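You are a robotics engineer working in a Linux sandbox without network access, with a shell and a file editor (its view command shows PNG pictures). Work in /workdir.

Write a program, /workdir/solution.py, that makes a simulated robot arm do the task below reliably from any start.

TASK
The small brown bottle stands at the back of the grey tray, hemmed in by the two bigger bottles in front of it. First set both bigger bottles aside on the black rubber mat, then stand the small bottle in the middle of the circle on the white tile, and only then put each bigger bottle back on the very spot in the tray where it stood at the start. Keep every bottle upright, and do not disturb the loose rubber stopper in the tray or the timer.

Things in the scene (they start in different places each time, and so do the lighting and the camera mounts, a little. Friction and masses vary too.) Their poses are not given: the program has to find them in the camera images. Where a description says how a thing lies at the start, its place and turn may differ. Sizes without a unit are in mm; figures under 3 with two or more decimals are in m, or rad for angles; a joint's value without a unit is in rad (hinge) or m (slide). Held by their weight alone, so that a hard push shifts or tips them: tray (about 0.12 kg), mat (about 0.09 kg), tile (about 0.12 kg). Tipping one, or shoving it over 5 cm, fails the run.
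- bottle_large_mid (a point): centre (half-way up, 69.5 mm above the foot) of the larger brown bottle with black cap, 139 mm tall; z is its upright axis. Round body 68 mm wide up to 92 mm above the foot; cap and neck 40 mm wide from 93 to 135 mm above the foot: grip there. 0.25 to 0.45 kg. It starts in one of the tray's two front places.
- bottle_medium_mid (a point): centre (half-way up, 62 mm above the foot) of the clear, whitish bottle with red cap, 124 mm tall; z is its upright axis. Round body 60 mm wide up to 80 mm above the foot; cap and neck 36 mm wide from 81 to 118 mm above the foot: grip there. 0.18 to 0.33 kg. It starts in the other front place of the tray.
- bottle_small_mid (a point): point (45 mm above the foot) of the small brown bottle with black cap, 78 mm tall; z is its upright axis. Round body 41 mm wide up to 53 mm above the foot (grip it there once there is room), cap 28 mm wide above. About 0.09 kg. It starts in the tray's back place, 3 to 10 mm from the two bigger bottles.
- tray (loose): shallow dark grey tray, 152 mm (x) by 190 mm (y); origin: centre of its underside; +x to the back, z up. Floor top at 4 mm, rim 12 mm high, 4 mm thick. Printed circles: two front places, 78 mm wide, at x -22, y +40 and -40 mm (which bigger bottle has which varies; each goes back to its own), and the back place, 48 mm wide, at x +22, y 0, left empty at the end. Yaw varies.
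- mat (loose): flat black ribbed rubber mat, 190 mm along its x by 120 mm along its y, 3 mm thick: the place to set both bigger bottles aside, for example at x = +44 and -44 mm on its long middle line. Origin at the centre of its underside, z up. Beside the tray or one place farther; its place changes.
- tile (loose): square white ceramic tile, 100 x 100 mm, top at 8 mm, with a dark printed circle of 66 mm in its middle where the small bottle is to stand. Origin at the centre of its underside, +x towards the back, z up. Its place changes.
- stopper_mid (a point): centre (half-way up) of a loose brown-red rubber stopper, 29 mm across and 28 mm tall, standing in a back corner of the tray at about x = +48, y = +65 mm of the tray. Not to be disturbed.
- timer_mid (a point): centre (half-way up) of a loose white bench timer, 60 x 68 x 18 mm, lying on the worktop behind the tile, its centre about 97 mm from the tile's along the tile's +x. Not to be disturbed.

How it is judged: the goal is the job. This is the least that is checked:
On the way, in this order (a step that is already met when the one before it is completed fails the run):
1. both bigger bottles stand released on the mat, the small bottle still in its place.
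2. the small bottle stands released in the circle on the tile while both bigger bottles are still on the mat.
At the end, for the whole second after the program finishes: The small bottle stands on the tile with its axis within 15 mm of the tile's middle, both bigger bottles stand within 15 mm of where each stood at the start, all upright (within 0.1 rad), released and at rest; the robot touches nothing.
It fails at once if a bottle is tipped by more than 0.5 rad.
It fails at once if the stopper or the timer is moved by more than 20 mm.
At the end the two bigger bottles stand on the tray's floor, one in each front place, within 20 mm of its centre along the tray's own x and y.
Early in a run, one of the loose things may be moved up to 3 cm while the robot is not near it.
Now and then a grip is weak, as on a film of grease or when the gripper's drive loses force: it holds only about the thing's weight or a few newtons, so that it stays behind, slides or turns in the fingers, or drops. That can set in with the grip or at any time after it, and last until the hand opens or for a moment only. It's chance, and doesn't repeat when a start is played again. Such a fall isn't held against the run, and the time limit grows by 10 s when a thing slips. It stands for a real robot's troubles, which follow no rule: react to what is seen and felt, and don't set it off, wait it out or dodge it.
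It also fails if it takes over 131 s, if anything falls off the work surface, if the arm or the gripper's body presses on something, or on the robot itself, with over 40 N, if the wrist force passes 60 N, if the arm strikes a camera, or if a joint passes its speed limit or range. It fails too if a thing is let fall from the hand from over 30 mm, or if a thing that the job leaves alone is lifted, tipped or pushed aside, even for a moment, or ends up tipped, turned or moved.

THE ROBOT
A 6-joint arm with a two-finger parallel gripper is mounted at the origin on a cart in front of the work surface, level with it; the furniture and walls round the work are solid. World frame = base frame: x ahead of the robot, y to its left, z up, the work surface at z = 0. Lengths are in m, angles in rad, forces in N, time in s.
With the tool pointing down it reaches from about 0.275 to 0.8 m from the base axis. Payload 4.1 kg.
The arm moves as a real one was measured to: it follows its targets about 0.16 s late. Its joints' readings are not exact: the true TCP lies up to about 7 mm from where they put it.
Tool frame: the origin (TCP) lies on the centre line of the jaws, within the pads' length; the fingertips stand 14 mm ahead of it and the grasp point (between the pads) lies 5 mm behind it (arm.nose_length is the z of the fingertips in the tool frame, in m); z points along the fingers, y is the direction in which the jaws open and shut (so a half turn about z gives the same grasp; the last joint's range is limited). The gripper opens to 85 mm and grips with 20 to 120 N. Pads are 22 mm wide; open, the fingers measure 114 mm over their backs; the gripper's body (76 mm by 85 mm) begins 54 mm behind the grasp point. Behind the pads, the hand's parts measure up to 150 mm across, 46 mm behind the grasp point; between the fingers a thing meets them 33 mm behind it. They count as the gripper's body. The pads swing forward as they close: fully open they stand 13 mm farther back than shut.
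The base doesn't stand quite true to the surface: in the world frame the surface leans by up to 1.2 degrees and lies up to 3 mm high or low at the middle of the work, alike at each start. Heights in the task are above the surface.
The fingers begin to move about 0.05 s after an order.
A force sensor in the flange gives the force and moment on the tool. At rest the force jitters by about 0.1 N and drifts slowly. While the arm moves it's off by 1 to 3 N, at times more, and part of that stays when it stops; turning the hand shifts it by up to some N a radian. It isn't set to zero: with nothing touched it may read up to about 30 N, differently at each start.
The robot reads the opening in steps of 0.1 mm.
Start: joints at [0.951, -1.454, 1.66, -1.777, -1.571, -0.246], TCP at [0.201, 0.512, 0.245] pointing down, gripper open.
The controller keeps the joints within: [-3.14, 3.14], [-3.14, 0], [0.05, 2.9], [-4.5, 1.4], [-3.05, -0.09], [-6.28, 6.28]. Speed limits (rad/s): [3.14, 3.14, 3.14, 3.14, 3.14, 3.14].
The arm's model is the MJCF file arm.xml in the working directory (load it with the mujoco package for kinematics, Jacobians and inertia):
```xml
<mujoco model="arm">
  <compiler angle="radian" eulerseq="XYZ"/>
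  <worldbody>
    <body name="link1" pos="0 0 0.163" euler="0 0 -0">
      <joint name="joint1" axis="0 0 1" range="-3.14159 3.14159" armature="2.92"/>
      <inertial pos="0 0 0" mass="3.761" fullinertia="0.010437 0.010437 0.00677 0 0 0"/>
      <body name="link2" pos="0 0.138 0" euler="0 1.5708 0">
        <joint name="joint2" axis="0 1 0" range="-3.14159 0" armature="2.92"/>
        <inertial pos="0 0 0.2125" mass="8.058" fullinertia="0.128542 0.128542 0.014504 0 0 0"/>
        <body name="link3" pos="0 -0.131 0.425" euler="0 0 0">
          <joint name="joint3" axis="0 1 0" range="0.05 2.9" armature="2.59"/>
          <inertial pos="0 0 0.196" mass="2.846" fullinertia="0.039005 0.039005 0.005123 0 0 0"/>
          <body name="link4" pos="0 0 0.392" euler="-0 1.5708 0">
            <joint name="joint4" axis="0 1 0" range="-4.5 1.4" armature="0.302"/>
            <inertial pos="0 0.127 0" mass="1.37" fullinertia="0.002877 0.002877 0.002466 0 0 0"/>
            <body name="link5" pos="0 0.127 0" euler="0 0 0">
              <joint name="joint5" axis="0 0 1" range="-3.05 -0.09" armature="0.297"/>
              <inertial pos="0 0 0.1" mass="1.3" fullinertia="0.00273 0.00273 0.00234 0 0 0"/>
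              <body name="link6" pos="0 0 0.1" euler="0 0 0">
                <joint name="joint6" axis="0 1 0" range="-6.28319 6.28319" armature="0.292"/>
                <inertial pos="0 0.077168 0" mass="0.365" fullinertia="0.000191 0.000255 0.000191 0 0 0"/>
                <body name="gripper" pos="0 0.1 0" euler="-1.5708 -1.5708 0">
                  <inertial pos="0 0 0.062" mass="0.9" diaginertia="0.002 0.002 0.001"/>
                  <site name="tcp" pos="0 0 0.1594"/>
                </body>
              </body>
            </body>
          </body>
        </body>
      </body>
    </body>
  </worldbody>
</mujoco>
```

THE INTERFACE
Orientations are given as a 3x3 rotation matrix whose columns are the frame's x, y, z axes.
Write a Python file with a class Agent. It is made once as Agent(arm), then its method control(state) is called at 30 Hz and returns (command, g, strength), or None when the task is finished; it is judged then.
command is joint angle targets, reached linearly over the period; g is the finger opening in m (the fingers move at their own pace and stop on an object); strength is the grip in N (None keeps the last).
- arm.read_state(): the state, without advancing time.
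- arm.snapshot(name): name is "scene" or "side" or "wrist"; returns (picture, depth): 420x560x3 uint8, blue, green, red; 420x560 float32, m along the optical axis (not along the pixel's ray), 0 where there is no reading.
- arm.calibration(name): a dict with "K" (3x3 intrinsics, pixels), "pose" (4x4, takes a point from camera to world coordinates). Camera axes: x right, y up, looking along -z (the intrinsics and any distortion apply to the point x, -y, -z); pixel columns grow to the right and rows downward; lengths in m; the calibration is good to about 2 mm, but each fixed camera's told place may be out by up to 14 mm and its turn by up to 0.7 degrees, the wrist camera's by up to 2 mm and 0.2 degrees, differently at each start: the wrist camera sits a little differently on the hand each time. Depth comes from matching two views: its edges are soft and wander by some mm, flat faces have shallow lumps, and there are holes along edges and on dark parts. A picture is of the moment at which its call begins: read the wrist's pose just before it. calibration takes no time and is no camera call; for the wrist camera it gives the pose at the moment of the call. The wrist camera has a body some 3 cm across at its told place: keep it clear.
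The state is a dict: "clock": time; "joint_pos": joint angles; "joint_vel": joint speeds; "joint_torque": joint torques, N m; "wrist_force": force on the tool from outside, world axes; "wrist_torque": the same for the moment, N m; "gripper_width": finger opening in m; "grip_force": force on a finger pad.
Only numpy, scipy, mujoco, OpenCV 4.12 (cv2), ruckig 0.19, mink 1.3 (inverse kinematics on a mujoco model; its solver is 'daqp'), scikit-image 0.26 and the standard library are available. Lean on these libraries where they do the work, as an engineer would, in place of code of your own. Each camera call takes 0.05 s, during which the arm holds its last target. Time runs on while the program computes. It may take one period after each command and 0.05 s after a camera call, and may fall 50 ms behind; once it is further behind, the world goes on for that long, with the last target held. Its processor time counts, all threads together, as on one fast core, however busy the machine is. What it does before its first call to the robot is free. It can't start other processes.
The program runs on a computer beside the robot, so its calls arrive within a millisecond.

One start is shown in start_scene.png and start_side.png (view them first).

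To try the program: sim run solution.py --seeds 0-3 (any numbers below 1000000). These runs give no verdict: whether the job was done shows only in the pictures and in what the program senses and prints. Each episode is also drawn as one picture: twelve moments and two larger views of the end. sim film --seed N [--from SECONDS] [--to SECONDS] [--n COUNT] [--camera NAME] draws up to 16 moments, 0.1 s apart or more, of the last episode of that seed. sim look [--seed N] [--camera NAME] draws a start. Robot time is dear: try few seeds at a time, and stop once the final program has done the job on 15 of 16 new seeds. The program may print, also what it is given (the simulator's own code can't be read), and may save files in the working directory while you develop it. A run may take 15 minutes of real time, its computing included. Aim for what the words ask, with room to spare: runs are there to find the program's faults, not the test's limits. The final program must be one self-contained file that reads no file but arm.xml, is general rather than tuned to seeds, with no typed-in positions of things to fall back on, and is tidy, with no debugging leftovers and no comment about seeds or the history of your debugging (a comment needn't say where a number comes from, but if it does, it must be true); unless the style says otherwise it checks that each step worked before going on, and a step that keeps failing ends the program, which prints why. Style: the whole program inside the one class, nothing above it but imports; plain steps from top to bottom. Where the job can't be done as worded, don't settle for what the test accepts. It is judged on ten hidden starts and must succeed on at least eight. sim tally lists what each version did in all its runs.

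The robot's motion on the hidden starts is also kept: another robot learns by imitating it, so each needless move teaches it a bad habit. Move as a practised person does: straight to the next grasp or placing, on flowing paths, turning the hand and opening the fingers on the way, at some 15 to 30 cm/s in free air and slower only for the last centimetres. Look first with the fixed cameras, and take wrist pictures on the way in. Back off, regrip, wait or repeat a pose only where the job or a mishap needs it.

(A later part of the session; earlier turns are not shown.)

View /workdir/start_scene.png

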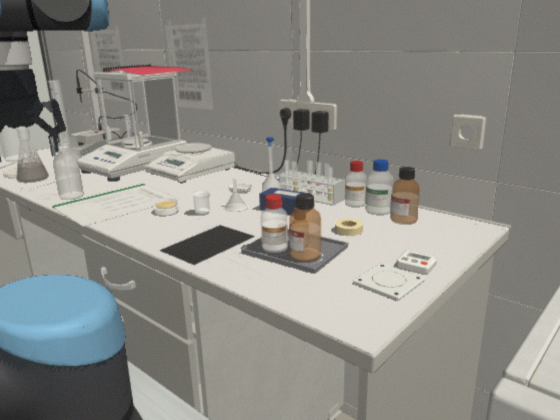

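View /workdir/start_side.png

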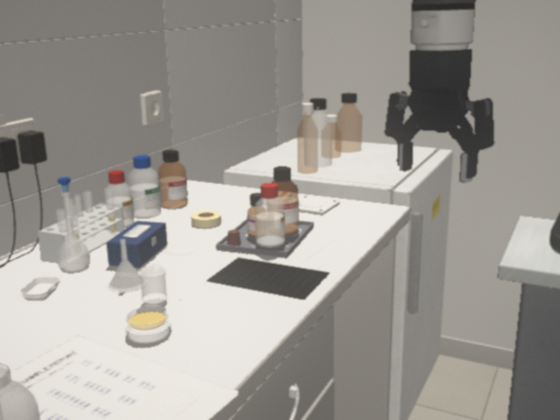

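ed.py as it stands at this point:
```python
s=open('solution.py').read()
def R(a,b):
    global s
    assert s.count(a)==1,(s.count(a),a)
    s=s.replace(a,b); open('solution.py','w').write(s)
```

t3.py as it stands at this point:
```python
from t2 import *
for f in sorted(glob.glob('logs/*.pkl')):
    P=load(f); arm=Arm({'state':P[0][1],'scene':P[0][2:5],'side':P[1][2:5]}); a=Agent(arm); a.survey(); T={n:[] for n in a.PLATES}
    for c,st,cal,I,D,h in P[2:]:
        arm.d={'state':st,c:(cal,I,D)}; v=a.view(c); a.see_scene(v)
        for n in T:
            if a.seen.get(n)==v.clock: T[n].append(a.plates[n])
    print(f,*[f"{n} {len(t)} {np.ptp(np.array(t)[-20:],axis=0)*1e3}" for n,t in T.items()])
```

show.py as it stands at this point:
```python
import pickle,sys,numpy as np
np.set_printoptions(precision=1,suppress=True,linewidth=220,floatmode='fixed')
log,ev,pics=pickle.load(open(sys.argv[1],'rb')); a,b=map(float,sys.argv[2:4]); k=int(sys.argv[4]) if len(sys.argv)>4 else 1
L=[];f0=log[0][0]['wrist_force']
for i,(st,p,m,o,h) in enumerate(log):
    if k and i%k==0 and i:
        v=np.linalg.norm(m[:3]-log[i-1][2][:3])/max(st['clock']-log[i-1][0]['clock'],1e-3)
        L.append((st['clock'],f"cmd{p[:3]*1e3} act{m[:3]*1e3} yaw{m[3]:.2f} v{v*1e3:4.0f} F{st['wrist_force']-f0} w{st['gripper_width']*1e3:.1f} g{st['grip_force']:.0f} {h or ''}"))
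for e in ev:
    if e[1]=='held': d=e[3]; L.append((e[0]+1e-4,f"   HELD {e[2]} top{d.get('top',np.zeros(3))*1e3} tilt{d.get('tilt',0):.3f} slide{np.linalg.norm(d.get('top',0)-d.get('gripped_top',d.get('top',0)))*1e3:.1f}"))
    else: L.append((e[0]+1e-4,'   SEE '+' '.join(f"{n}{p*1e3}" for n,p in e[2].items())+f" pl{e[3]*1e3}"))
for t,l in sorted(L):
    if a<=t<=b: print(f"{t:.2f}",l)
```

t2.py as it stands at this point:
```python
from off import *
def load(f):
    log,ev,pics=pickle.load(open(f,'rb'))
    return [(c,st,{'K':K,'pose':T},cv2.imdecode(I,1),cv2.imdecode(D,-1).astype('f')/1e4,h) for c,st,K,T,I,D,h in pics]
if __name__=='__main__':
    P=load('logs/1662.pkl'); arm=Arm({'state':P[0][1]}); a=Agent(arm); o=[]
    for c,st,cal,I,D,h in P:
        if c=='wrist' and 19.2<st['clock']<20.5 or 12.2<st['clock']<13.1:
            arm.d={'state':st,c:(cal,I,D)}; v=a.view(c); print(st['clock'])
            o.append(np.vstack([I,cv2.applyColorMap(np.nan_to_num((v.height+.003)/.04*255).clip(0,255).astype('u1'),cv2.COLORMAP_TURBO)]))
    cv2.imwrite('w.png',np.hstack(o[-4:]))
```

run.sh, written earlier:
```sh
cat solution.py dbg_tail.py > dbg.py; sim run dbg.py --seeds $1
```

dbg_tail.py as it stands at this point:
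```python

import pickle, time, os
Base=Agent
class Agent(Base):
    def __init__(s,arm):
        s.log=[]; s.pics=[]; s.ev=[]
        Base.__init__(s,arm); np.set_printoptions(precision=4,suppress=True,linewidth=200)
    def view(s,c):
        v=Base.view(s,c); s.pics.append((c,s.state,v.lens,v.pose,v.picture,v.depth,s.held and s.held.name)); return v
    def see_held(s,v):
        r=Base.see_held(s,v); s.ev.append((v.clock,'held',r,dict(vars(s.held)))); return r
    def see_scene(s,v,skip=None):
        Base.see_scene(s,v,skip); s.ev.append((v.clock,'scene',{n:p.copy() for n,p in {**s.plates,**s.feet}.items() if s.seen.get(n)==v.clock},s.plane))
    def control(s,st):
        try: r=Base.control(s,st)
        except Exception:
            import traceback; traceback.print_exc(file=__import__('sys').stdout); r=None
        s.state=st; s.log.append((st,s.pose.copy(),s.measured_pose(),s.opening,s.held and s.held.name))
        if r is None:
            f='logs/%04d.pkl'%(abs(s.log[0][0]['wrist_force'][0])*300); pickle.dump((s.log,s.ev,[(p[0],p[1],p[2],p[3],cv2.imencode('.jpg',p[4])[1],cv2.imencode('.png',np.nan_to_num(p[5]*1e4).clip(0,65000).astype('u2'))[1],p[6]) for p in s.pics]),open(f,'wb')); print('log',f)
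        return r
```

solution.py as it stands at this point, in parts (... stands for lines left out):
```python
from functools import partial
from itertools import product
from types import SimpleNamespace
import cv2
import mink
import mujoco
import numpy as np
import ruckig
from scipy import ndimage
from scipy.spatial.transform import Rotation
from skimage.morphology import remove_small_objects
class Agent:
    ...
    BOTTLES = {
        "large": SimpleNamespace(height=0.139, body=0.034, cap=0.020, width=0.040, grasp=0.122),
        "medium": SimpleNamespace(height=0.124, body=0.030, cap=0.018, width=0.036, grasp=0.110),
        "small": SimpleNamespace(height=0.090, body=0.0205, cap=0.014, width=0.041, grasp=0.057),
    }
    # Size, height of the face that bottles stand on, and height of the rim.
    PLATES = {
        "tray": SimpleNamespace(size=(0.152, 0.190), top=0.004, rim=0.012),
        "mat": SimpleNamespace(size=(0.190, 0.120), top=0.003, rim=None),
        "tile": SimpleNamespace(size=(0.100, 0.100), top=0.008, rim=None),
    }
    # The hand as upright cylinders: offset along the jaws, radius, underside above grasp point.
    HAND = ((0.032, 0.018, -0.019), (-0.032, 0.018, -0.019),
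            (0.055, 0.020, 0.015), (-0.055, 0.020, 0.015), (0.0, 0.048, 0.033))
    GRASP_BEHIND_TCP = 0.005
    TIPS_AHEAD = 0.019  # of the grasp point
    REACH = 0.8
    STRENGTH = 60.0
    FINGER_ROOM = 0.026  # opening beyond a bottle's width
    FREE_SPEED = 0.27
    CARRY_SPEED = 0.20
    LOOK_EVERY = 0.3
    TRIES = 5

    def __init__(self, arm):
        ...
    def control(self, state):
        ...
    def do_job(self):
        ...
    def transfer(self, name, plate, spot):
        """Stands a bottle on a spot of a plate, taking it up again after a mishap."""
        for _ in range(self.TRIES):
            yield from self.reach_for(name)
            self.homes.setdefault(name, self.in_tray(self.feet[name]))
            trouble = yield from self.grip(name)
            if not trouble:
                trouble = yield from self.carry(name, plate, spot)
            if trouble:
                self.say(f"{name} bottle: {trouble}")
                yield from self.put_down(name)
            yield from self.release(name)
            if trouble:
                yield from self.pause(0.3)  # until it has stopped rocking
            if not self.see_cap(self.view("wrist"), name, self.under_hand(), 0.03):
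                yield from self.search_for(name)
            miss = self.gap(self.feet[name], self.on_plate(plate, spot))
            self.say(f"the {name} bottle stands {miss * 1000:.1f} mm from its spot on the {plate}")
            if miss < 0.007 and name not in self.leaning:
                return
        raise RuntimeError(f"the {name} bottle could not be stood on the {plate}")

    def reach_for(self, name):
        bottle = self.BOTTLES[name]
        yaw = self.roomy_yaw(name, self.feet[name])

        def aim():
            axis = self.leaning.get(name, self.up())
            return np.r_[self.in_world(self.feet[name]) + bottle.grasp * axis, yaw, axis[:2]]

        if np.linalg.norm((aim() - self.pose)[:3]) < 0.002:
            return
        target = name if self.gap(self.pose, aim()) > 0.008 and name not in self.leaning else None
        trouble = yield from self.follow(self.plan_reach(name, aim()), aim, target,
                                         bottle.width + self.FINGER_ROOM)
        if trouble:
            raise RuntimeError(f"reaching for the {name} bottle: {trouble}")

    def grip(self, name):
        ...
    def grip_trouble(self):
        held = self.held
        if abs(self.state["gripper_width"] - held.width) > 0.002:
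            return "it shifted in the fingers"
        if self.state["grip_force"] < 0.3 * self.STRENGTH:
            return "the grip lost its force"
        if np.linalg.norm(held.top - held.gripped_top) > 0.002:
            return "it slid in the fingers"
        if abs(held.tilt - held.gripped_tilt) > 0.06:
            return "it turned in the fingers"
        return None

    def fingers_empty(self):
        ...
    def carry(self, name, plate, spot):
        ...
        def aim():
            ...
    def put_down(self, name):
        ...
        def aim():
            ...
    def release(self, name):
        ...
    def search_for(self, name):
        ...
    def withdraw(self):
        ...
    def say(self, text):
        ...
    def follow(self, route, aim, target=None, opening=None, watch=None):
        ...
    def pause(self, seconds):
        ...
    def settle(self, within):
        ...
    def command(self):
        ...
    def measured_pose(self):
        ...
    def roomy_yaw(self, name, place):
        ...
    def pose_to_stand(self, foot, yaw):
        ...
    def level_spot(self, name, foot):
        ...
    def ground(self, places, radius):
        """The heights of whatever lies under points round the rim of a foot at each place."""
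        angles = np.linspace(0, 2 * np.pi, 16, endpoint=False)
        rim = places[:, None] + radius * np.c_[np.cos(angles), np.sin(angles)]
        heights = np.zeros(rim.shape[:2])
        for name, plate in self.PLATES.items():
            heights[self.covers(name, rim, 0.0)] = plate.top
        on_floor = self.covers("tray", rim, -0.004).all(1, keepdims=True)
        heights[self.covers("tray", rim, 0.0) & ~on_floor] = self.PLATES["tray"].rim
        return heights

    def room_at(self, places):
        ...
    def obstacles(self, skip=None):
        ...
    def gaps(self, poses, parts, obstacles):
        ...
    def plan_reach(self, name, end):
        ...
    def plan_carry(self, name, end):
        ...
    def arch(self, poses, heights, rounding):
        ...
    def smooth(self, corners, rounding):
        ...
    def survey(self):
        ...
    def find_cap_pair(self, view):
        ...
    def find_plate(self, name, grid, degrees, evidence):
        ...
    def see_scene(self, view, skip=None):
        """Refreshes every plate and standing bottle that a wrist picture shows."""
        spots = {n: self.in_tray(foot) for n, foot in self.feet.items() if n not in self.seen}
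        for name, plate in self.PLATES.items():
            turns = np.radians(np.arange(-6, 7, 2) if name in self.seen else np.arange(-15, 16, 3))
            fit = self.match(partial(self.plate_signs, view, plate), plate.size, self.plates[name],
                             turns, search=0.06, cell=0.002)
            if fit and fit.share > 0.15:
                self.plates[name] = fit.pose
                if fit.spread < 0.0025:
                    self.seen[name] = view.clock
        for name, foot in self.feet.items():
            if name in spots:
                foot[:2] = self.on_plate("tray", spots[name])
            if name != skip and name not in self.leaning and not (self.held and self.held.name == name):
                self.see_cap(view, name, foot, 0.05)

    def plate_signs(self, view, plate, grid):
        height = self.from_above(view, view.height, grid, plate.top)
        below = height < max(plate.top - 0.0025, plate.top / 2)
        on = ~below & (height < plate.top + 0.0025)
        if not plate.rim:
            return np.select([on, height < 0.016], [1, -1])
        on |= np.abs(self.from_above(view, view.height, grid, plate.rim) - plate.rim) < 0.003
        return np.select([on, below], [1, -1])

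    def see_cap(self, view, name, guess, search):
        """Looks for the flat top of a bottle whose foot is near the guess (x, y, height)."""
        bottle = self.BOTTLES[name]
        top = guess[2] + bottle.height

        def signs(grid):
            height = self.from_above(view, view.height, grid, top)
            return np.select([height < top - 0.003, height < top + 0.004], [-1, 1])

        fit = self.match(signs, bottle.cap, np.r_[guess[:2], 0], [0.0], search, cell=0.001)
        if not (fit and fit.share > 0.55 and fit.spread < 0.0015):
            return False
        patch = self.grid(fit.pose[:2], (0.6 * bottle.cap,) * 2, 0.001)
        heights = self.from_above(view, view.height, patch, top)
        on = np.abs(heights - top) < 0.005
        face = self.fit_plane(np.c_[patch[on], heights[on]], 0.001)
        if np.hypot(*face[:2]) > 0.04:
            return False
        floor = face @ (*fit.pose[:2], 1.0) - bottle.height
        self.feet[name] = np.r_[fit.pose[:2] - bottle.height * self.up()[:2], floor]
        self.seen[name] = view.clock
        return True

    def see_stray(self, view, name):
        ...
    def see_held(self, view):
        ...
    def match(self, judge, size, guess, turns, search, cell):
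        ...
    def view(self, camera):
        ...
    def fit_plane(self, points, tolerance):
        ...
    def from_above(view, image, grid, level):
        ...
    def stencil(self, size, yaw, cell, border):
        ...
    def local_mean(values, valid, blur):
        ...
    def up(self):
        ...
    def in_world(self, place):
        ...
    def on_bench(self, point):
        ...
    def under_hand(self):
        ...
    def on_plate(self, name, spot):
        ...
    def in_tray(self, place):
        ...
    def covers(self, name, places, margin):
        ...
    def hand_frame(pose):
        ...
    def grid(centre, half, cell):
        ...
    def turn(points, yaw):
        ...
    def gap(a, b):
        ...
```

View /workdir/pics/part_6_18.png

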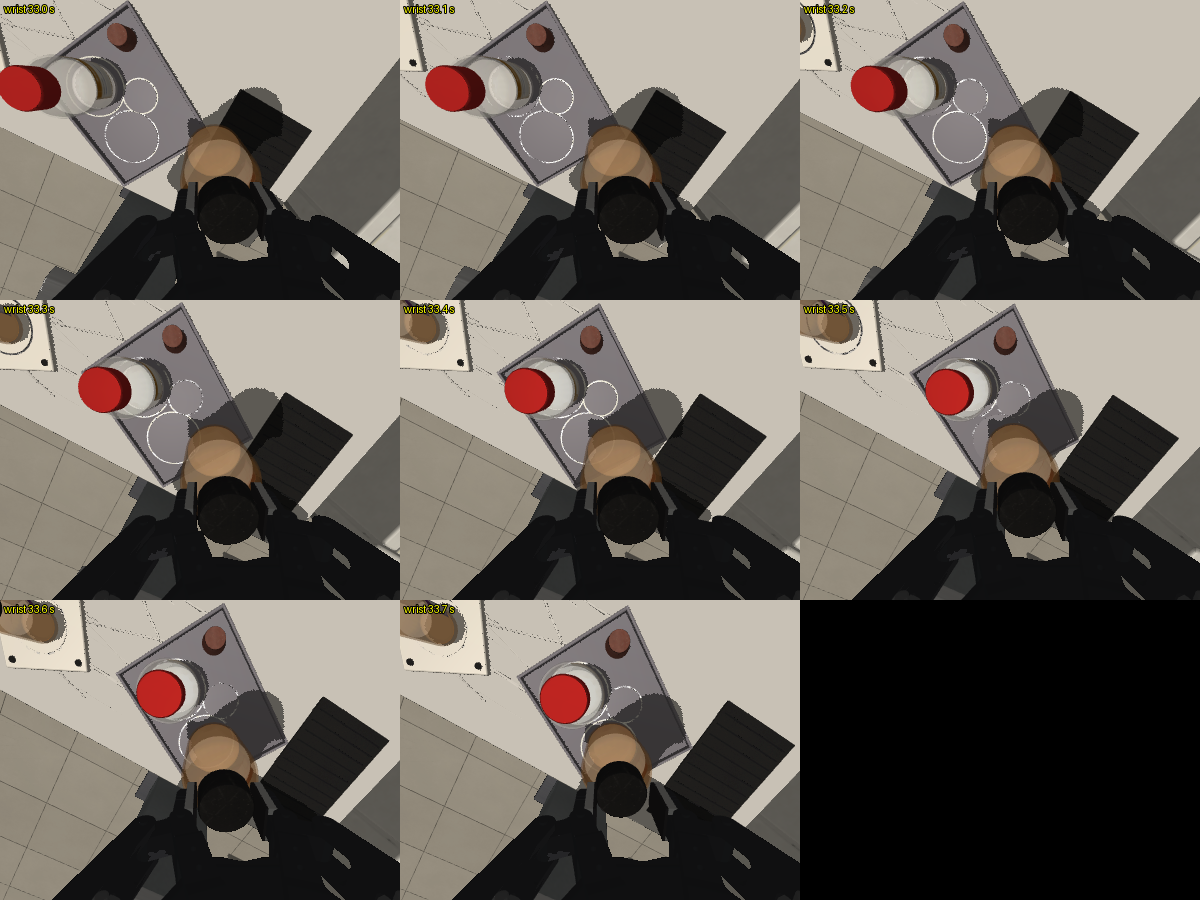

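```bash
cd /workdir; python - <<'E'
from ed import R
R('''        plane, white = self.plane, 255.0
''','''        if self.seen:  # the bench is known by now, so the plates can be left out of its fit
            low &= sample[..., 2] < sample[..., :2] @ self.plane[:2] + self.plane[2] + 0.003
        plane, white = self.plane, 255.0
''')
R('''            plane = self.fit_plane(sample[low & (shade > 0.75 * white)], 0.0012 if camera == "wrist" else 0.003)
''','''            bright = sample[low & (shade > 0.75 * white)]
            plane = self.fit_plane(bright, 0.0012 if camera == "wrist" else 0.003)
''')
R('''            look = due and self.state["clock"] > last_look + interval and length - done > 0.008 and not trouble
''','''            due = due and length - done > 0.008 and not trouble
            look = due and self.state["clock"] > last_look + interval
''')
R('''        route.gate = max(route.gate, route.along[-1] - (bottle.height - bottle.grasp + self.TIPS_AHEAD + 0.012))
''','''        overlap = bottle.height - bottle.grasp + self.TIPS_AHEAD
        route.gate = max(route.gate, route.along[-1] - overlap - 0.012)
''')
R('''        return np.interp(outside, (-cell / 2, cell / 2, border, border + cell), (1, -1, -1, 0)).astype(np.float32)
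''','''        weights = np.interp(outside, (-cell / 2, cell / 2, border, border + cell), (1, -1, -1, 0))
        return weights.astype(np.float32)
''')
R('''        return (np.abs(self.turn(places - (x, y), -yaw)) < np.array(self.PLATES[name].size) / 2 + margin).all(-1)
''','''        half = np.array(self.PLATES[name].size) / 2 + margin
        return (np.abs(self.turn(places - (x, y), -yaw)) < half).all(-1)
''')
E
python t3.py; sim run solution.py --seeds 100-107
```

```text
logs/1486.pkl tray 49 [ 5.1455  4.0487 26.7011] mat 38 [ 4.405   2.9159 10.9111] tile 59 [ 4.4806  4.042  27.6758]
seed 100: ran (30.71 s, 0.12 s of it while the program computed)
  peaks (forces smoothed over 0.04 s; joint_speed as a share of its limit): {'wrist_N': 6.57, 'joint_speed': 0.32}
  printed:
      6.1 s: the large bottle stands 0.4 mm from its spot on the mat
     11.7 s: the medium bottle stands 0.2 mm from its spot on the mat
     18.3 s: the small bottle stands 1.3 mm from its spot on the tile
     23.4 s: the medium bottle stands 0.0 mm from its spot on the tray
     28.5 s: the large bottle stands 0.9 mm from its spot on the tray
     29.4 s: done
seed 101: ran (34.45 s, 0.23 s of it while the program computed)
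  peaks (forces smoothed over 0.04 s; joint_speed as a share of its limit): {'wrist_N': 6.41, 'joint_speed': 0.25}
  printed:
      7.0 s: the medium bottle stands 0.2 mm from its spot on the mat
     13.9 s: the large bottle stands 0.1 mm from its spot on the mat
     19.7 s: the small bottle stands 1.1 mm from its spot on the tile
     25.8 s: the large bottle stands 0.5 mm from its spot on the tray
     32.3 s: the medium bottle stands 0.8 mm from its spot on the tray
     33.1 s: done
seed 102: ran (31.27 s, 0.23 s of it while the program computed)
  peaks (forces smoothed over 0.04 s; joint_speed as a share of its limit): {'wrist_N': 6.91, 'joint_speed': 0.21}
  printed:
      5.7 s: the large bottle stands 1.0 mm from its spot on the mat
     12.0 s: the medium bottle stands 0.8 mm from its spot on the mat
     17.5 s: the small bottle stands 1.9 mm from its spot on the tile
     23.1 s: the medium bottle stands 0.3 mm from its spot on the tray
     29.1 s: the large bottle stands 0.9 mm from its spot on the tray
     30.0 s: done
seed 103: ran (28.24 s, 0.14 s of it while the program computed)
  peaks (forces smoothed over 0.04 s; joint_speed as a share of its limit): {'wrist_N': 6.64, 'joint_speed': 0.44}
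  printed:
      5.5 s: the medium bottle stands 0.5 mm from its spot on the mat
     10.5 s: the large bottle stands 0.8 mm from its spot on the mat
     16.8 s: the small bottle stands 1.1 mm from its spot on the tile
     21.6 s: the large bottle stands 0.5 mm from its spot on the tray
     26.1 s: the medium bottle stands 0.4 mm from its spot on the tray
     26.9 s: done
seed 104: ran (29.3 s, 0.28 s of it while the program computed)
  peaks (forces smoothed over 0.04 s; joint_speed as a share of its limit): {'wrist_N': 7.1, 'joint_speed': 0.19}
  printed:
      5.5 s: the medium bottle stands 0.3 mm from its spot on the mat
     11.0 s: the large bottle stands 0.8 mm from its spot on the mat
     16.2 s: the small bottle stands 1.1 mm from its spot on the tile
     22.2 s: the large bottle stands 0.6 mm from its spot on the tray
     27.1 s: the medium bottle stands 0.6 mm from its spot on the tray
     28.0 s: done
seed 105: ran (29.29 s, 0.14 s of it while the program computed)
  peaks (forces smoothed over 0.04 s; joint_speed as a share of its limit): {'wrist_N': 6.49, 'joint_speed': 0.21}
  printed:
      5.0 s: the medium bottle stands 0.5 mm from its spot on the mat
     10.3 s: the large bottle stands 0.6 mm from its spot on the mat
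     17.0 s: the small bottle stands 1.0 mm from its spot on the tile
     22.2 s: the large bottle stands 0.5 mm from its spot on the tray
     27.1 s: the medium bottle stands 0.6 mm from its spot on the tray
     28.0 s: done
seed 106: stopped at 25.88 s: the force at the wrist passed 60 N (25.88 s, 0.23 s of it while the program computed)
  peaks (forces smoothed over 0.04 s; joint_speed as a share of its limit): {'wrist_N': 61.4, 'joint_speed': 0.41}
  printed:
      5.7 s: the large bottle stands 0.5 mm from its spot on the mat
     10.4 s: the medium bottle stands 0.3 mm from its spot on the mat
     16.3 s: the small bottle stands 0.7 mm from its spot on the tile
     20.7 s: medium bottle: the hand met something
     23.3 s: the medium bottle stands 12.0 mm from its spot on the tray
     25.8 s: medium bottle: the hand met something
seed 107: ran (34.03 s, 0.23 s of it while the program computed)
  peaks (forces smoothed over 0.04 s; joint_speed as a share of its limit): {'wrist_N': 6.87, 'joint_speed': 0.45}
  printed:
      6.9 s: the medium bottle stands 0.4 mm from its spot on the mat
     13.7 s: the large bottle stands 0.7 mm from its spot on the mat
     19.8 s: the small bottle stands 0.9 mm from its spot on the tile
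     25.5 s: the large bottle stands 0.3 mm from its spot on the tray
     31.8 s: the medium bottle stands 0.5 mm from its spot on the tray
     32.7 s: done
seed 100 drawn, picture: /workdir/pics/film_40_100.png
seed 101 drawn, picture: /workdir/pics/film_40_101.png
seed 102 drawn, picture: /workdir/pics/film_40_102.png
seed 103 drawn, picture: /workdir/pics/film_40_103.png
seed 104 drawn, picture: /workdir/pics/film_40_104.png
seed 105 drawn, picture: /workdir/pics/film_40_105.png
seed 106 drawn, picture: /workdir/pics/film_40_106.png
seed 107 drawn, picture: /workdir/pics/film_40_107.png
8 run
```

```bash
cd /workdir; sim film --seed 106 --from 19.4 --to 22.4 --n 16 --camera wrist; rm logs/*; sh run.sh 106
```

View /workdir/pics/film_40_106.png

View /workdir/pics/part_7_106.png

```text
picture: /workdir/pics/part_7_106.png
seed 106: ran (45.2 s, 0.62 s of it while the program computed)
  peaks (forces smoothed over 0.04 s; joint_speed as a share of its limit): {'wrist_N': 58.33, 'joint_speed': 0.41}
  printed:
      5.7 s: the large bottle stands 0.5 mm from its spot on the mat
     10.5 s: the medium bottle stands 0.4 mm from its spot on the mat
     16.4 s: the small bottle stands 0.9 mm from its spot on the tile
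     20.8 s: medium bottle: the hand met something
     23.3 s: the medium bottle stands 15.7 mm from its spot on the tray
     25.8 s: medium bottle: the hand met something
     28.3 s: the medium bottle stands 15.0 mm from its spot on the tray
     30.9 s: medium bottle: the hand met something
     33.4 s: the medium bottle stands 15.2 mm from its spot on the tray
     35.9 s: medium bottle: the hand met something
     38.4 s: the medium bottle stands 15.1 mm from its spot on the tray
     41.0 s: medium bottle: the hand met something
     43.5 s: the medium bottle stands 16.2 mm from its spot on the tray
     43.5 s: giving up: the medium bottle could not be stood on the tray
    log logs/0341.pkl
seed 106 drawn, picture: /workdir/pics/film_41_106.png
1 run
```

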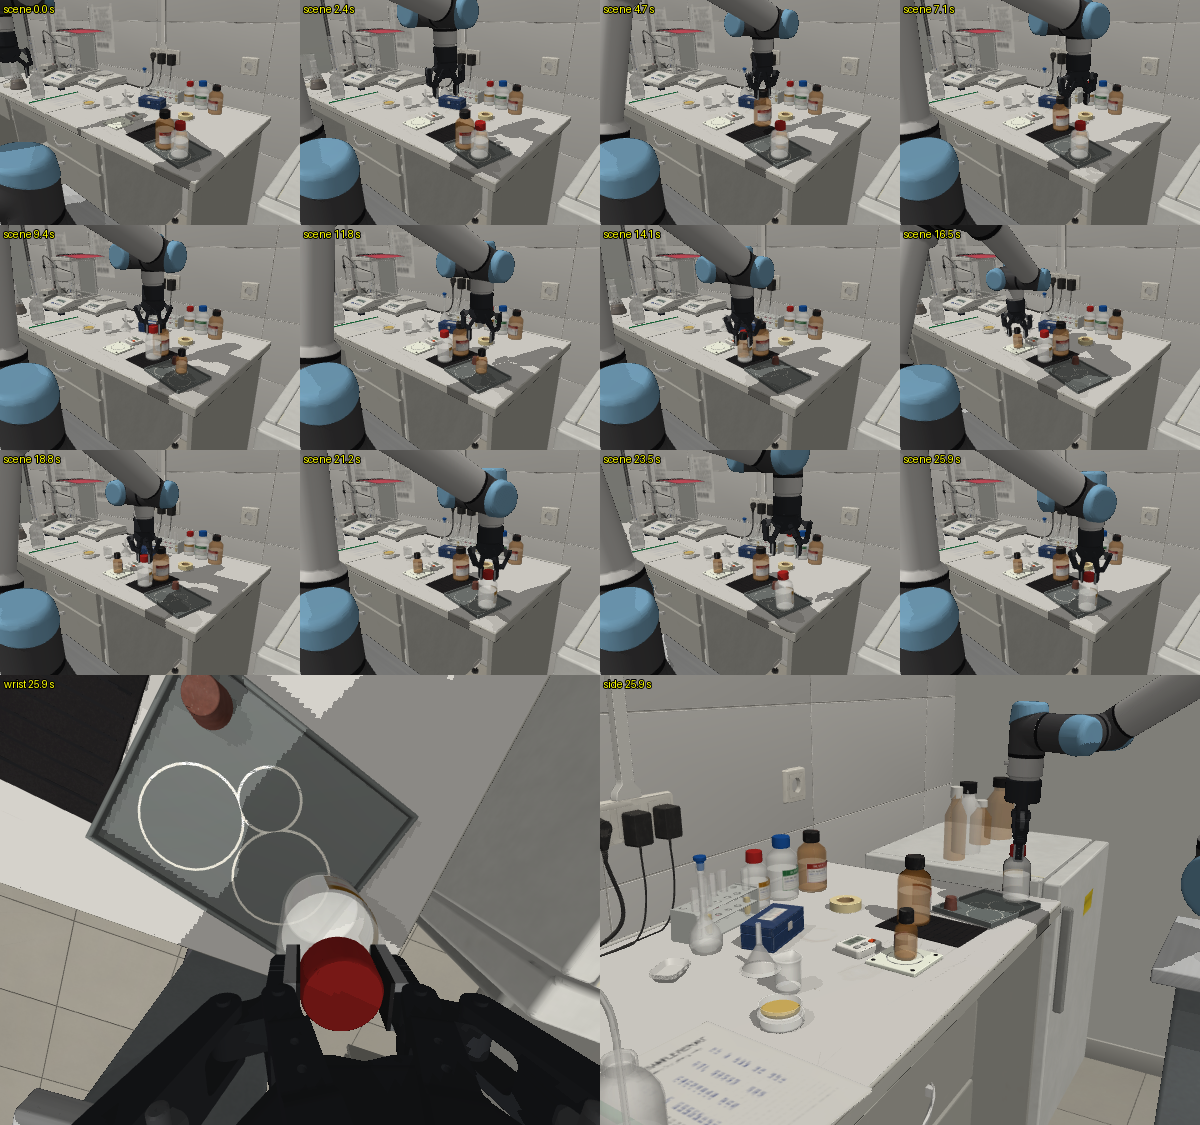

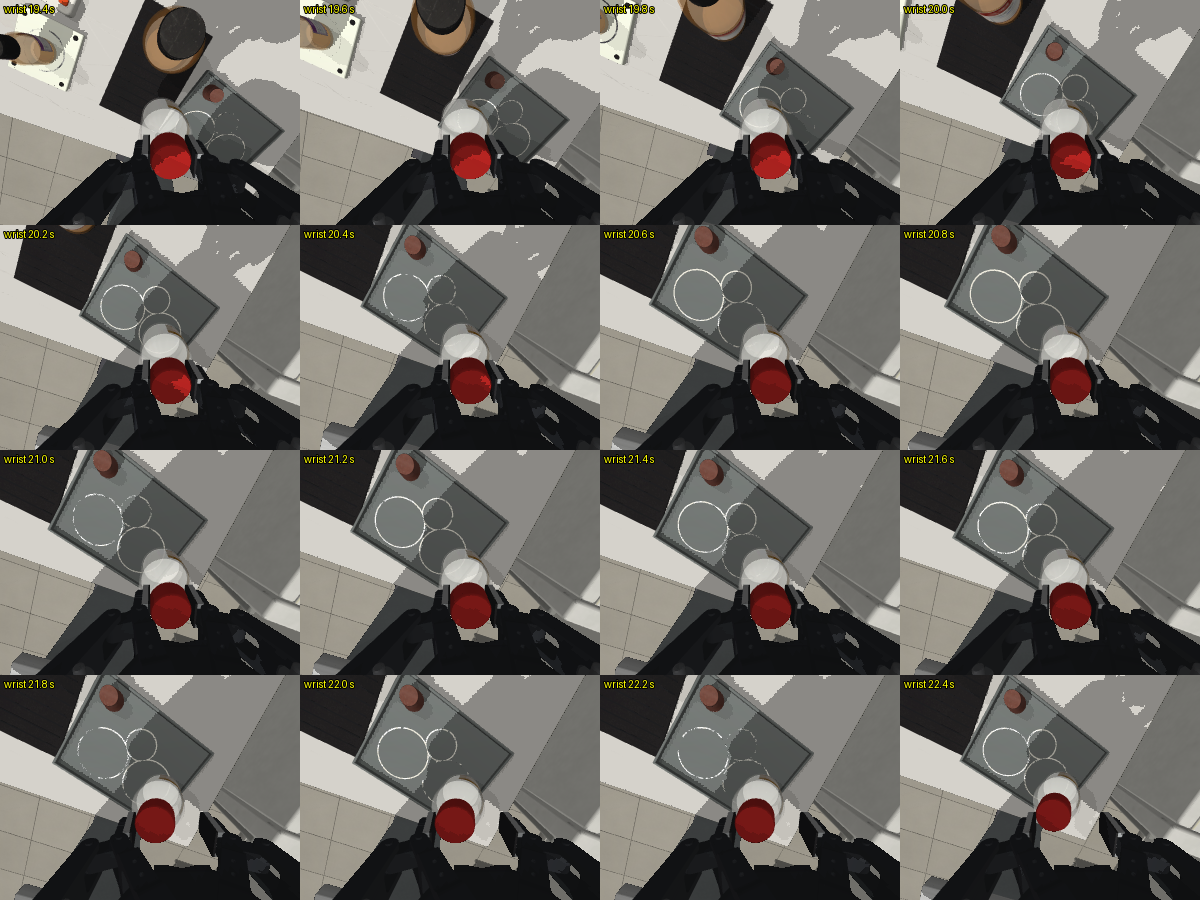

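```bash
cd /workdir; python show.py logs/0341.pkl 0 21 0 | grep SEE | cut -c1-220; cat > t5.py <<'E'
from t2 import *
P=load('logs/0341.pkl'); arm=Arm({'state':P[0][1],'scene':P[0][2:5],'side':P[1][2:5]}); a=Agent(arm); a.survey(); print(a.plates,a.feet); o=[]
for c,st,cal,I,D,h in P[2:]:
    arm.d={'state':st,c:(cal,I,D)}; v=a.view(c); a.see_scene(v)
    if st['clock']<9 and len(o)<20: o.append(cv2.putText(cv2.resize(I,(420,315)),'%.1f'%st['clock'],(5,20),0,.7,(0,0,255),2))
o+=[o[0]*0]*(20-len(o)); cv2.imwrite('w.png',np.vstack([np.hstack(o[i:i+5]) for i in range(0,20,5)]))
E
python t5.py
```

View /workdir/w.png

```text
1.60    SEE mat[ 566.4  176.1 -125.6] tile[538.0 351.8 -83.6] pl[-4.2 -3.7  3.9]
1.95    SEE mat[ 568.5  176.2 -124.6] tile[538.2 351.4 -75.8] pl[-5.3 -4.8  4.5]
2.30    SEE mat[ 569.6  177.2 -121.5] pl[-6.1 -4.6  4.7]
2.45    SEE mat[ 569.6  177.2 -121.3] pl[-6.3 -5.0  4.8]
2.60    SEE mat[ 569.6  177.2 -121.0] large[499.3  66.2   3.8] medium[480.1 -10.7   4.1] pl[-6.6 -4.5  4.8]
2.95    SEE mat[ 569.7  177.1 -118.6] large[500.6  66.2   3.8] pl[-6.7 -5.0  4.9]
3.92    SEE mat[ 570.0  177.1 -114.2] pl[-6.2 -4.4  4.9]
4.27    SEE mat[ 570.0  177.1 -115.1] pl[-6.9 -4.7  5.1]
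4.62    SEE mat[ 570.0  179.1 -115.2] pl[-6.5 -4.8  5.3]
4.90    SEE mat[ 569.9  179.1 -114.8] tile[539.9 353.1 -82.7] pl[-5.8 -4.4  5.0]
6.13    SEE mat[ 569.8  179.3 -113.5] tile[540.0 353.4 -77.6] large[613.1 174.0   2.8] pl[-5.7 -4.2  5.2]
6.48    SEE mat[ 569.7  179.3 -113.0] tile[539.9 353.1 -73.9] large[612.8 173.1   2.8] pl[-5.8 -4.6  5.0]
6.83    SEE mat[ 569.7  178.1 -114.0] large[612.6 170.9   2.8] pl[-6.2 -4.7  4.8]
7.02    SEE mat[ 570.2  177.8 -114.1] medium[481.0 -11.4   4.1] pl[-6.6 -4.6  4.9]
7.37    SEE medium[480.9 -11.7   4.2] small[532.7  15.6   3.8] pl[-7.1 -4.9  4.8]
8.43    SEE tray[ 512.6   22.6 -269.2] small[532.7  15.6   3.7] pl[-7.1 -4.5  5.0]
8.78    SEE tray[ 512.7   21.4 -244.7] small[532.7  15.6   3.8] pl[-7.2 -4.9  4.9]
9.13    SEE mat[ 569.8  177.5 -115.8] small[532.5  16.0   3.7] pl[-6.8 -4.6  4.9]
9.48    SEE mat[ 569.3  177.6 -118.0] tile[539.9 351.8 -87.2] small[533.0  16.6   3.8] pl[-5.9 -3.9  4.7]
9.83    SEE tray[ 513.2   21.1 -253.7] mat[ 569.6  177.8 -115.8] tile[539.9 352.2 -86.0] large[612.7 172.3   2.8] small[533.0  17.3   3.8] pl[-5.5 -3.5  4.6]
10.90    SEE tray[ 512.8   21.7 -242.1] mat[ 569.5  178.0 -114.8] tile[540.0 352.2 -85.1] large[612.5 172.5   2.8] medium[526.2 183.0   3.1] small[532.3  17.7   3.8] pl[-5.3 -3.6  4.6]
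11.25    SEE tray[ 512.0   21.1 -245.7] mat[ 569.6  178.0 -114.7] tile[540.0 352.2 -82.6] large[612.9 171.8   2.7] medium[525.8 182.1   3.1] small[532.7  16.5   3.8] pl[-5.4 -3.6  4.4]
11.60    SEE tray[ 512.1   21.0 -246.7] mat[ 570.0  177.8 -116.4] tile[541.2 351.0 -89.9] large[614.3 170.7   2.8] medium[526.8 181.3   3.1] small[533.5  15.9   3.7] pl[-6.7 -4.4  5.1]
11.95    SEE tray[ 512.5   20.9 -246.9] mat[ 569.9  177.6 -117.8] small[534.3  15.5   3.7] pl[-6.7 -4.7  5.0]
13.02    SEE  pl[-6.5 -4.2  5.1]
13.37    SEE tray[ 513.6   21.6 -246.7] mat[ 570.0  177.6 -120.6] pl[-6.5 -4.2  4.9]
13.72    SEE tray[ 513.6   20.3 -246.1] mat[ 569.7  177.6 -120.1] medium[526.8 180.3   3.2] pl[-6.5 -3.8  4.8]
14.07    SEE tray[ 513.5   19.9 -247.6] mat[ 569.1  177.1 -120.3] medium[525.8 181.0   3.2] pl[-5.4 -3.8  4.3]
14.42    SEE tray[ 509.8   20.2 -250.4] mat[ 568.6  177.1 -119.3] tile[539.6 351.0 -88.9] medium[524.7 181.9   3.0] pl[-4.7 -4.2  4.3]
14.77    SEE mat[ 568.1  177.4 -117.6] tile[538.8 351.6 -91.7] medium[524.3 183.2   3.0] pl[-5.1 -4.2  4.6]
15.12    SEE mat[ 567.9  178.3 -115.5] tile[538.8 352.9 -84.6] pl[-4.4 -3.9  4.5]
15.47    SEE mat[ 568.9  178.6 -113.2] tile[538.9 353.2 -86.5] pl[-5.0 -3.6  4.9]
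15.82    SEE tile[539.0 353.6 -85.7] pl[-4.4 -3.6  4.8]
16.78    SEE tile[539.0 353.6 -85.1] small[539.4 353.3   7.6] pl[-4.6 -3.8  5.1]
17.13    SEE mat[ 568.6  178.7 -112.2] tile[539.0 353.6 -85.4] small[538.4 352.5   7.7] pl[-5.0 -3.7  4.9]
17.48    SEE mat[ 568.7  178.7 -112.0] tile[539.0 353.5 -84.9] large[612.1 172.9   2.7] small[539.1 351.6   7.7] pl[-5.2 -3.6  4.7]
17.63    SEE tray[ 512.9   20.6 -246.5] mat[ 569.0  178.7 -113.8] tile[539.1 353.4 -84.0] large[612.2 172.6   2.7] medium[525.6 182.8   3.1] small[539.5 350.7   7.6] pl[-5.2 -3.8  4.5]
17.98    SEE tray[ 512.6   20.9 -242.0] mat[ 569.1  178.7 -112.0] tile[539.6 352.6 -76.7] large[612.6 172.4   2.8] medium[525.9 182.6   3.2] small[539.9 350.1   7.6] pl[-5.6 -3.7  4.7]
18.95    SEE tray[ 513.4   20.8 -246.9] mat[ 569.2  178.7 -112.0] tile[539.7 352.6 -79.3] large[612.8 172.6   2.8] pl[-5.2 -3.7  4.7]
19.30    SEE tray[ 513.5   20.5 -255.0] mat[ 569.1  178.6 -112.5] tile[539.7 352.5 -79.5] large[612.7 172.0   2.8] small[540.0 349.7   7.7] pl[-5.3 -3.6  4.5]
19.65    SEE tray[ 513.7   19.7 -247.0] mat[ 569.2  178.2 -116.5] tile[540.3 350.9 -71.6] pl[-5.8 -3.8  4.5]
20.00    SEE tray[ 513.6   20.0 -244.5] mat[ 569.1  177.9 -118.2] pl[-6.1 -4.1  4.6]
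20.35    SEE tray[ 513.4   20.3 -244.2] mat[ 570.1  177.0 -131.7] pl[-7.5 -4.7  5.1]
{'tray': array([ 0.5089,  0.0259, -0.2293]), 'mat': array([ 0.57  ,  0.195 , -0.1745]), 'tile': array([0.53, 0.36, 0.  ])} {'large': array([0.4965, 0.0695, 0.004 ], dtype=float32), 'medium': array([ 0.4785, -0.0076,  0.004 ], dtype=float32), 'small': array([0.5304, 0.0209, 0.004 ])}
```

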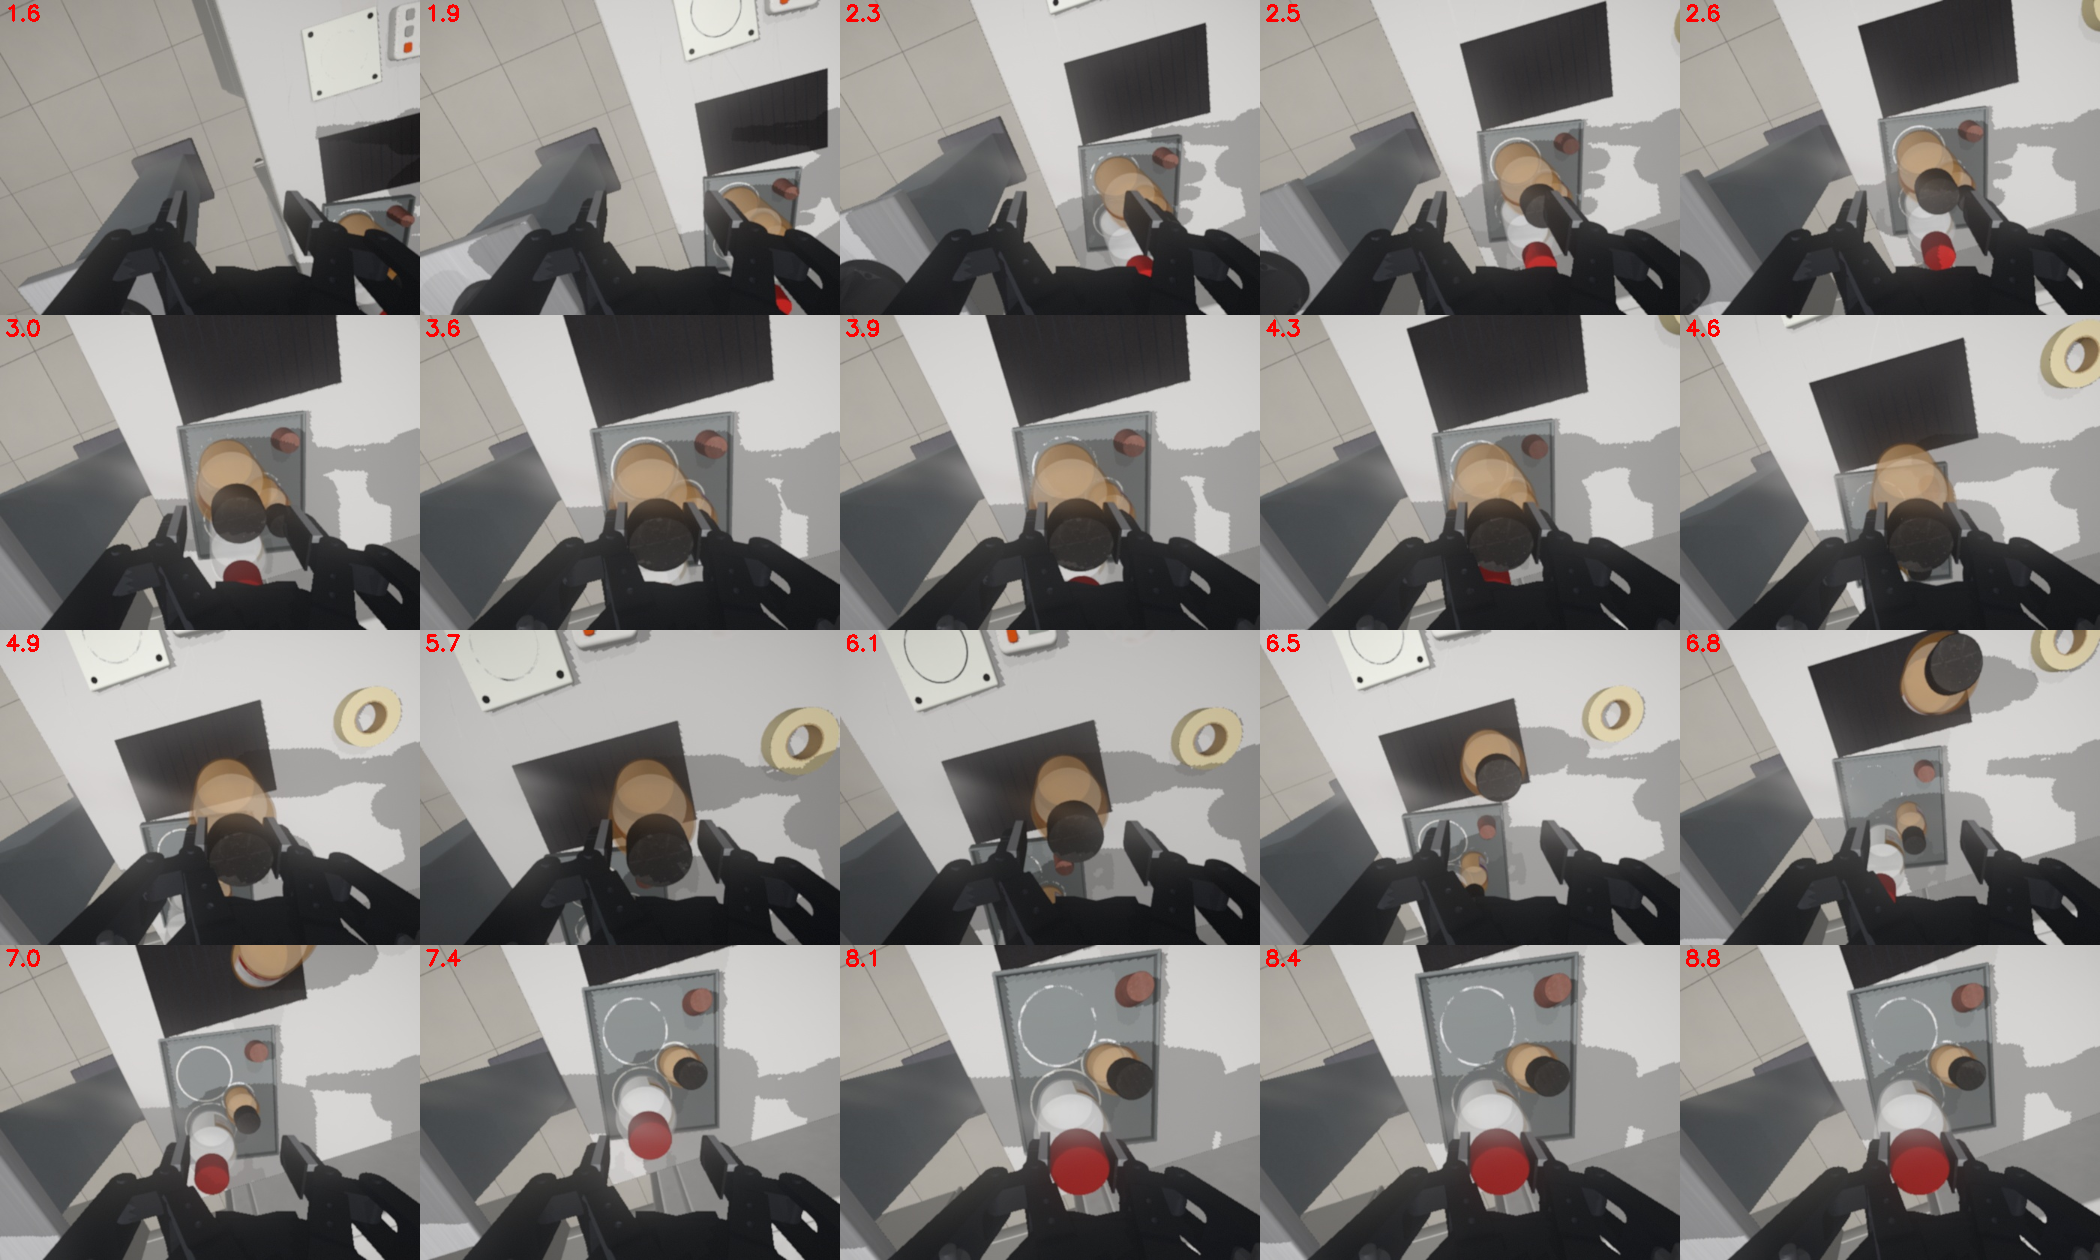

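```bash
cd /workdir; python - <<'E'
from ed import R
s=open('solution.py').read()
a=s.index("    def plate_signs("); b=s.index("    def see_cap(")
R(s[a:b],'''    def plate_signs(self, view, name, grid):
        """Marks a plate's face. A neighbour of like height is told apart as a separate patch."""
        plate = self.PLATES[name]
        height = self.from_above(view, view.height, grid, plate.top)
        off = height < max(plate.top - 0.0025, plate.top / 2)
        on = ~off & (height < plate.top + 0.0025)
        if plate.rim:
            rim = np.abs(self.from_above(view, view.height, grid, plate.rim) - plate.rim) < 0.003
            on, off = on & ~rim, off | rim
        else:
            off = ~on & (height < 0.016)
        patches, count = ndimage.label(ndimage.binary_opening(on, np.ones((2, 2))))
        inside = ndimage.mean(self.covers(name, grid, 0.01), patches, np.arange(1, count + 1))
        return np.select([np.r_[False, inside > 0.5][patches], off], [1, -1])

''')
R('''            fit = self.match(partial(self.plate_signs, view, plate), plate.size, self.plates[name],
''','''            face = np.subtract(plate.size, 2 * self.RIM_WIDTH if plate.rim else 0)
            fit = self.match(partial(self.plate_signs, view, name), face, self.plates[name],
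''')
R('self.covers("tray", rim, -0.004)','self.covers("tray", rim, -self.RIM_WIDTH)')
R("    # The hand as upright","    RIM_WIDTH = 0.004\n    # The hand as upright")
R("STRENGTH = 60.0","STRENGTH = 30.0")
R("< 0.3 * self.STRENGTH","< 0.35 * self.STRENGTH")
R("            self.homes.setdefault(name, self.in_tray(self.feet[name]))\n","            if name != \"small\" and name not in self.homes:\n                self.note_home(name)\n")
R("    def reach_for(self",'''    def note_home(self, name):
        """Remembers where in the tray a bottle stands, which must be within its printed circle."""
        spot = self.in_tray(self.feet[name])
        circle = np.array([-0.022, np.copysign(0.040, spot[1])])
        self.homes[name] = circle + (spot - circle).clip(-0.005, 0.005)

    def reach_for(self''')
E
cat >> t5.py <<'E'
a=Agent(Arm({'state':P[0][1],'scene':P[0][2:5],'side':P[1][2:5]})); a.survey(); arm=a.arm
for c,st,cal,I,D,h in P[2:26]:
    arm.d={'state':st,c:(cal,I,D)}; t=time.process_time(); v=a.view(c); a.see_scene(v)
    print('%.1f %.3f'%(st['clock'],time.process_time()-t),*[f"{n}{'*' if a.seen.get(n)==v.clock else ' '}{p}" for n,p in a.plates.items()])
E
OMP_NUM_THREADS=1 python t5.py; python off.py | grep -A10 s2_ | cut -c1-110
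python - <<'E'
s=open('dbg_tail.py').read()
s=s.replace("    def control(s,st):","""    def transfer(s,name,plate,spot):
        yield from Base.transfer(s,name,plate,spot)
        if plate=='tray': print('      abs miss mm',name,round(s.gap(s.feet[name],s.start[name])*1e3,1))
    start={}
    def note_home(s,name):
        Base.note_home(s,name); s.start[name]=s.feet[name].copy(); print('      home',name,s.in_tray(s.feet[name]),'tray seen',s.seen.get('tray'))
    def control(s,st):""")
open('dbg_tail.py','w').write(s)
E
```

```text
{'tray': array([ 0.5089,  0.0259, -0.2293]), 'mat': array([ 0.57  ,  0.195 , -0.1745]), 'tile': array([0.53, 0.36, 0.  ])} {'large': array([0.4965, 0.0695, 0.004 ], dtype=float32), 'medium': array([ 0.4785, -0.0076,  0.004 ], dtype=float32), 'small': array([0.5304, 0.0209, 0.004 ])}
1.6 0.043 tray [ 0.5089  0.0259 -0.2293] mat*[ 0.5661  0.1765 -0.1217] tile*[ 0.538   0.3518 -0.0792]
1.9 0.048 tray*[ 0.509   0.0204 -0.2377] mat*[ 0.5683  0.1765 -0.1215] tile*[ 0.5382  0.3515 -0.0762]
2.3 0.035 tray*[ 0.5103  0.0205 -0.2501] mat*[ 0.5697  0.1766 -0.1207] tile [ 0.5382  0.3515 -0.0762]
2.5 0.038 tray*[ 0.5102  0.0205 -0.2514] mat*[ 0.5697  0.177  -0.1202] tile [ 0.5382  0.3515 -0.0762]
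2.6 0.040 tray*[ 0.5104  0.0206 -0.2526] mat*[ 0.5697  0.177  -0.12  ] tile [ 0.5382  0.3515 -0.0762]
3.0 0.039 tray*[ 0.5111  0.0212 -0.2525] mat*[ 0.5698  0.177  -0.1173] tile [ 0.5382  0.3515 -0.0762]
3.6 0.038 tray*[ 0.5113  0.0212 -0.25  ] mat*[ 0.5698  0.1771 -0.1149] tile [ 0.5382  0.3515 -0.0762]
3.9 0.037 tray*[ 0.5114  0.0213 -0.2494] mat*[ 0.57    0.1771 -0.1131] tile [ 0.5382  0.3515 -0.0762]
4.3 0.036 tray*[ 0.5113  0.0214 -0.2506] mat*[ 0.57    0.1772 -0.1141] tile [ 0.5382  0.3515 -0.0762]
4.6 0.029 tray [ 0.5113  0.0214 -0.2506] mat*[ 0.57    0.1791 -0.1141] tile [ 0.5382  0.3515 -0.0762]
4.9 0.032 tray [ 0.5113  0.0214 -0.2506] mat*[ 0.5699  0.1792 -0.1139] tile*[ 0.54    0.3531 -0.0843]
5.7 0.033 tray [ 0.5113  0.0214 -0.2506] mat*[ 0.5698  0.1795 -0.1126] tile*[ 0.5401  0.3534 -0.0743]
6.1 0.040 tray [ 0.5114  0.0215 -0.2477] mat*[ 0.5697  0.1795 -0.1123] tile*[ 0.5401  0.3533 -0.0857]
6.5 0.040 tray*[ 0.5116  0.0214 -0.2483] mat*[ 0.5696  0.1795 -0.1118] tile*[ 0.5401  0.353  -0.0749]
6.8 0.036 tray*[ 0.5116  0.0213 -0.249 ] mat*[ 0.5697  0.1776 -0.113 ] tile [ 0.5401  0.353  -0.0749]
7.0 0.038 tray*[ 0.5116  0.0213 -0.2493] mat*[ 0.57    0.1776 -0.1113] tile [ 0.5401  0.353  -0.0749]
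7.4 0.038 tray*[ 0.5117  0.0207 -0.2494] mat*[ 0.5694  0.1772 -0.121 ] tile [ 0.5401  0.353  -0.0749]
8.1 0.031 tray*[ 0.5117  0.0206 -0.2496] mat [ 0.5694  0.1772 -0.121 ] tile [ 0.5401  0.353  -0.0749]
8.4 0.029 tray*[ 0.5117  0.0205 -0.2496] mat [ 0.5694  0.1772 -0.121 ] tile [ 0.5401  0.353  -0.0749]
8.8 0.029 tray*[ 0.5116  0.0206 -0.2495] mat [ 0.5694  0.1772 -0.121 ] tile [ 0.5401  0.353  -0.0749]
9.1 0.037 tray*[ 0.5116  0.0212 -0.2486] mat*[ 0.5698  0.1772 -0.1194] tile [ 0.5401  0.353  -0.0749]
9.5 0.042 tray*[ 0.5116  0.0214 -0.2492] mat*[ 0.5695  0.1775 -0.1202] tile*[ 0.5399  0.3517 -0.0892]
9.8 0.043 tray*[ 0.5115  0.0215 -0.2532] mat*[ 0.5696  0.1779 -0.1169] tile*[ 0.54    0.3522 -0.0866]
10.5 0.042 tray [ 0.5116  0.0209 -0.2539] mat*[ 0.5693  0.1781 -0.1152] tile*[ 0.54    0.3522 -0.0838]
data/s2_21779.pkl 0.274 {'tray': array([0.5303, 0.2844, 0.1192]), 'mat': array([ 0.645 , -0.055 , -0.0349]), '
  0.047 tray*[0.5288 0.2847 0.1114] mat [ 0.645  -0.055  -0.0349] tile*[ 0.5799  0.089  -0.0528] large [0.5025
  0.037 tray*[0.5281 0.2847 0.1026] mat [ 0.645  -0.055  -0.0349] tile*[ 0.5798  0.0886 -0.0494] large*[0.5022
  0.051 tray*[0.5285 0.2842 0.098 ] mat [ 0.6443 -0.0563 -0.0359] tile*[ 0.5803  0.0875 -0.0578] large*[0.5033
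  0.053 tray*[0.5287 0.2841 0.0961] mat [ 0.6502 -0.0648 -0.0179] tile*[ 0.5804  0.0875 -0.0512] large*[0.5036
  0.062 tray*[0.5293 0.2836 0.0953] mat*[ 0.6618 -0.067  -0.0344] tile*[ 0.5806  0.0874 -0.0508] large [0.5036
  0.047 tray*[0.5296 0.2833 0.0973] mat*[ 0.6618 -0.0674 -0.0398] tile*[ 0.5807  0.0874 -0.048 ] large [0.5036
  0.041 tray*[0.5307 0.2838 0.1012] mat*[ 0.6631 -0.0674 -0.0398] tile*[ 0.5827  0.0874 -0.0485] large [0.5036
  0.044 tray*[0.5297 0.2837 0.0962] mat*[ 0.6626 -0.0674 -0.0402] tile*[ 0.5816  0.0876 -0.0545] large [0.5036
  0.043 tray*[0.5284 0.2851 0.102 ] mat*[ 0.6611 -0.0657 -0.0492] tile*[ 0.5803  0.0888 -0.0414] large [0.5036
  0.035 tray*[0.5278 0.286  0.1043] mat [ 0.6611 -0.0657 -0.0492] tile*[ 0.5799  0.089  -0.0476] large [0.5036
```

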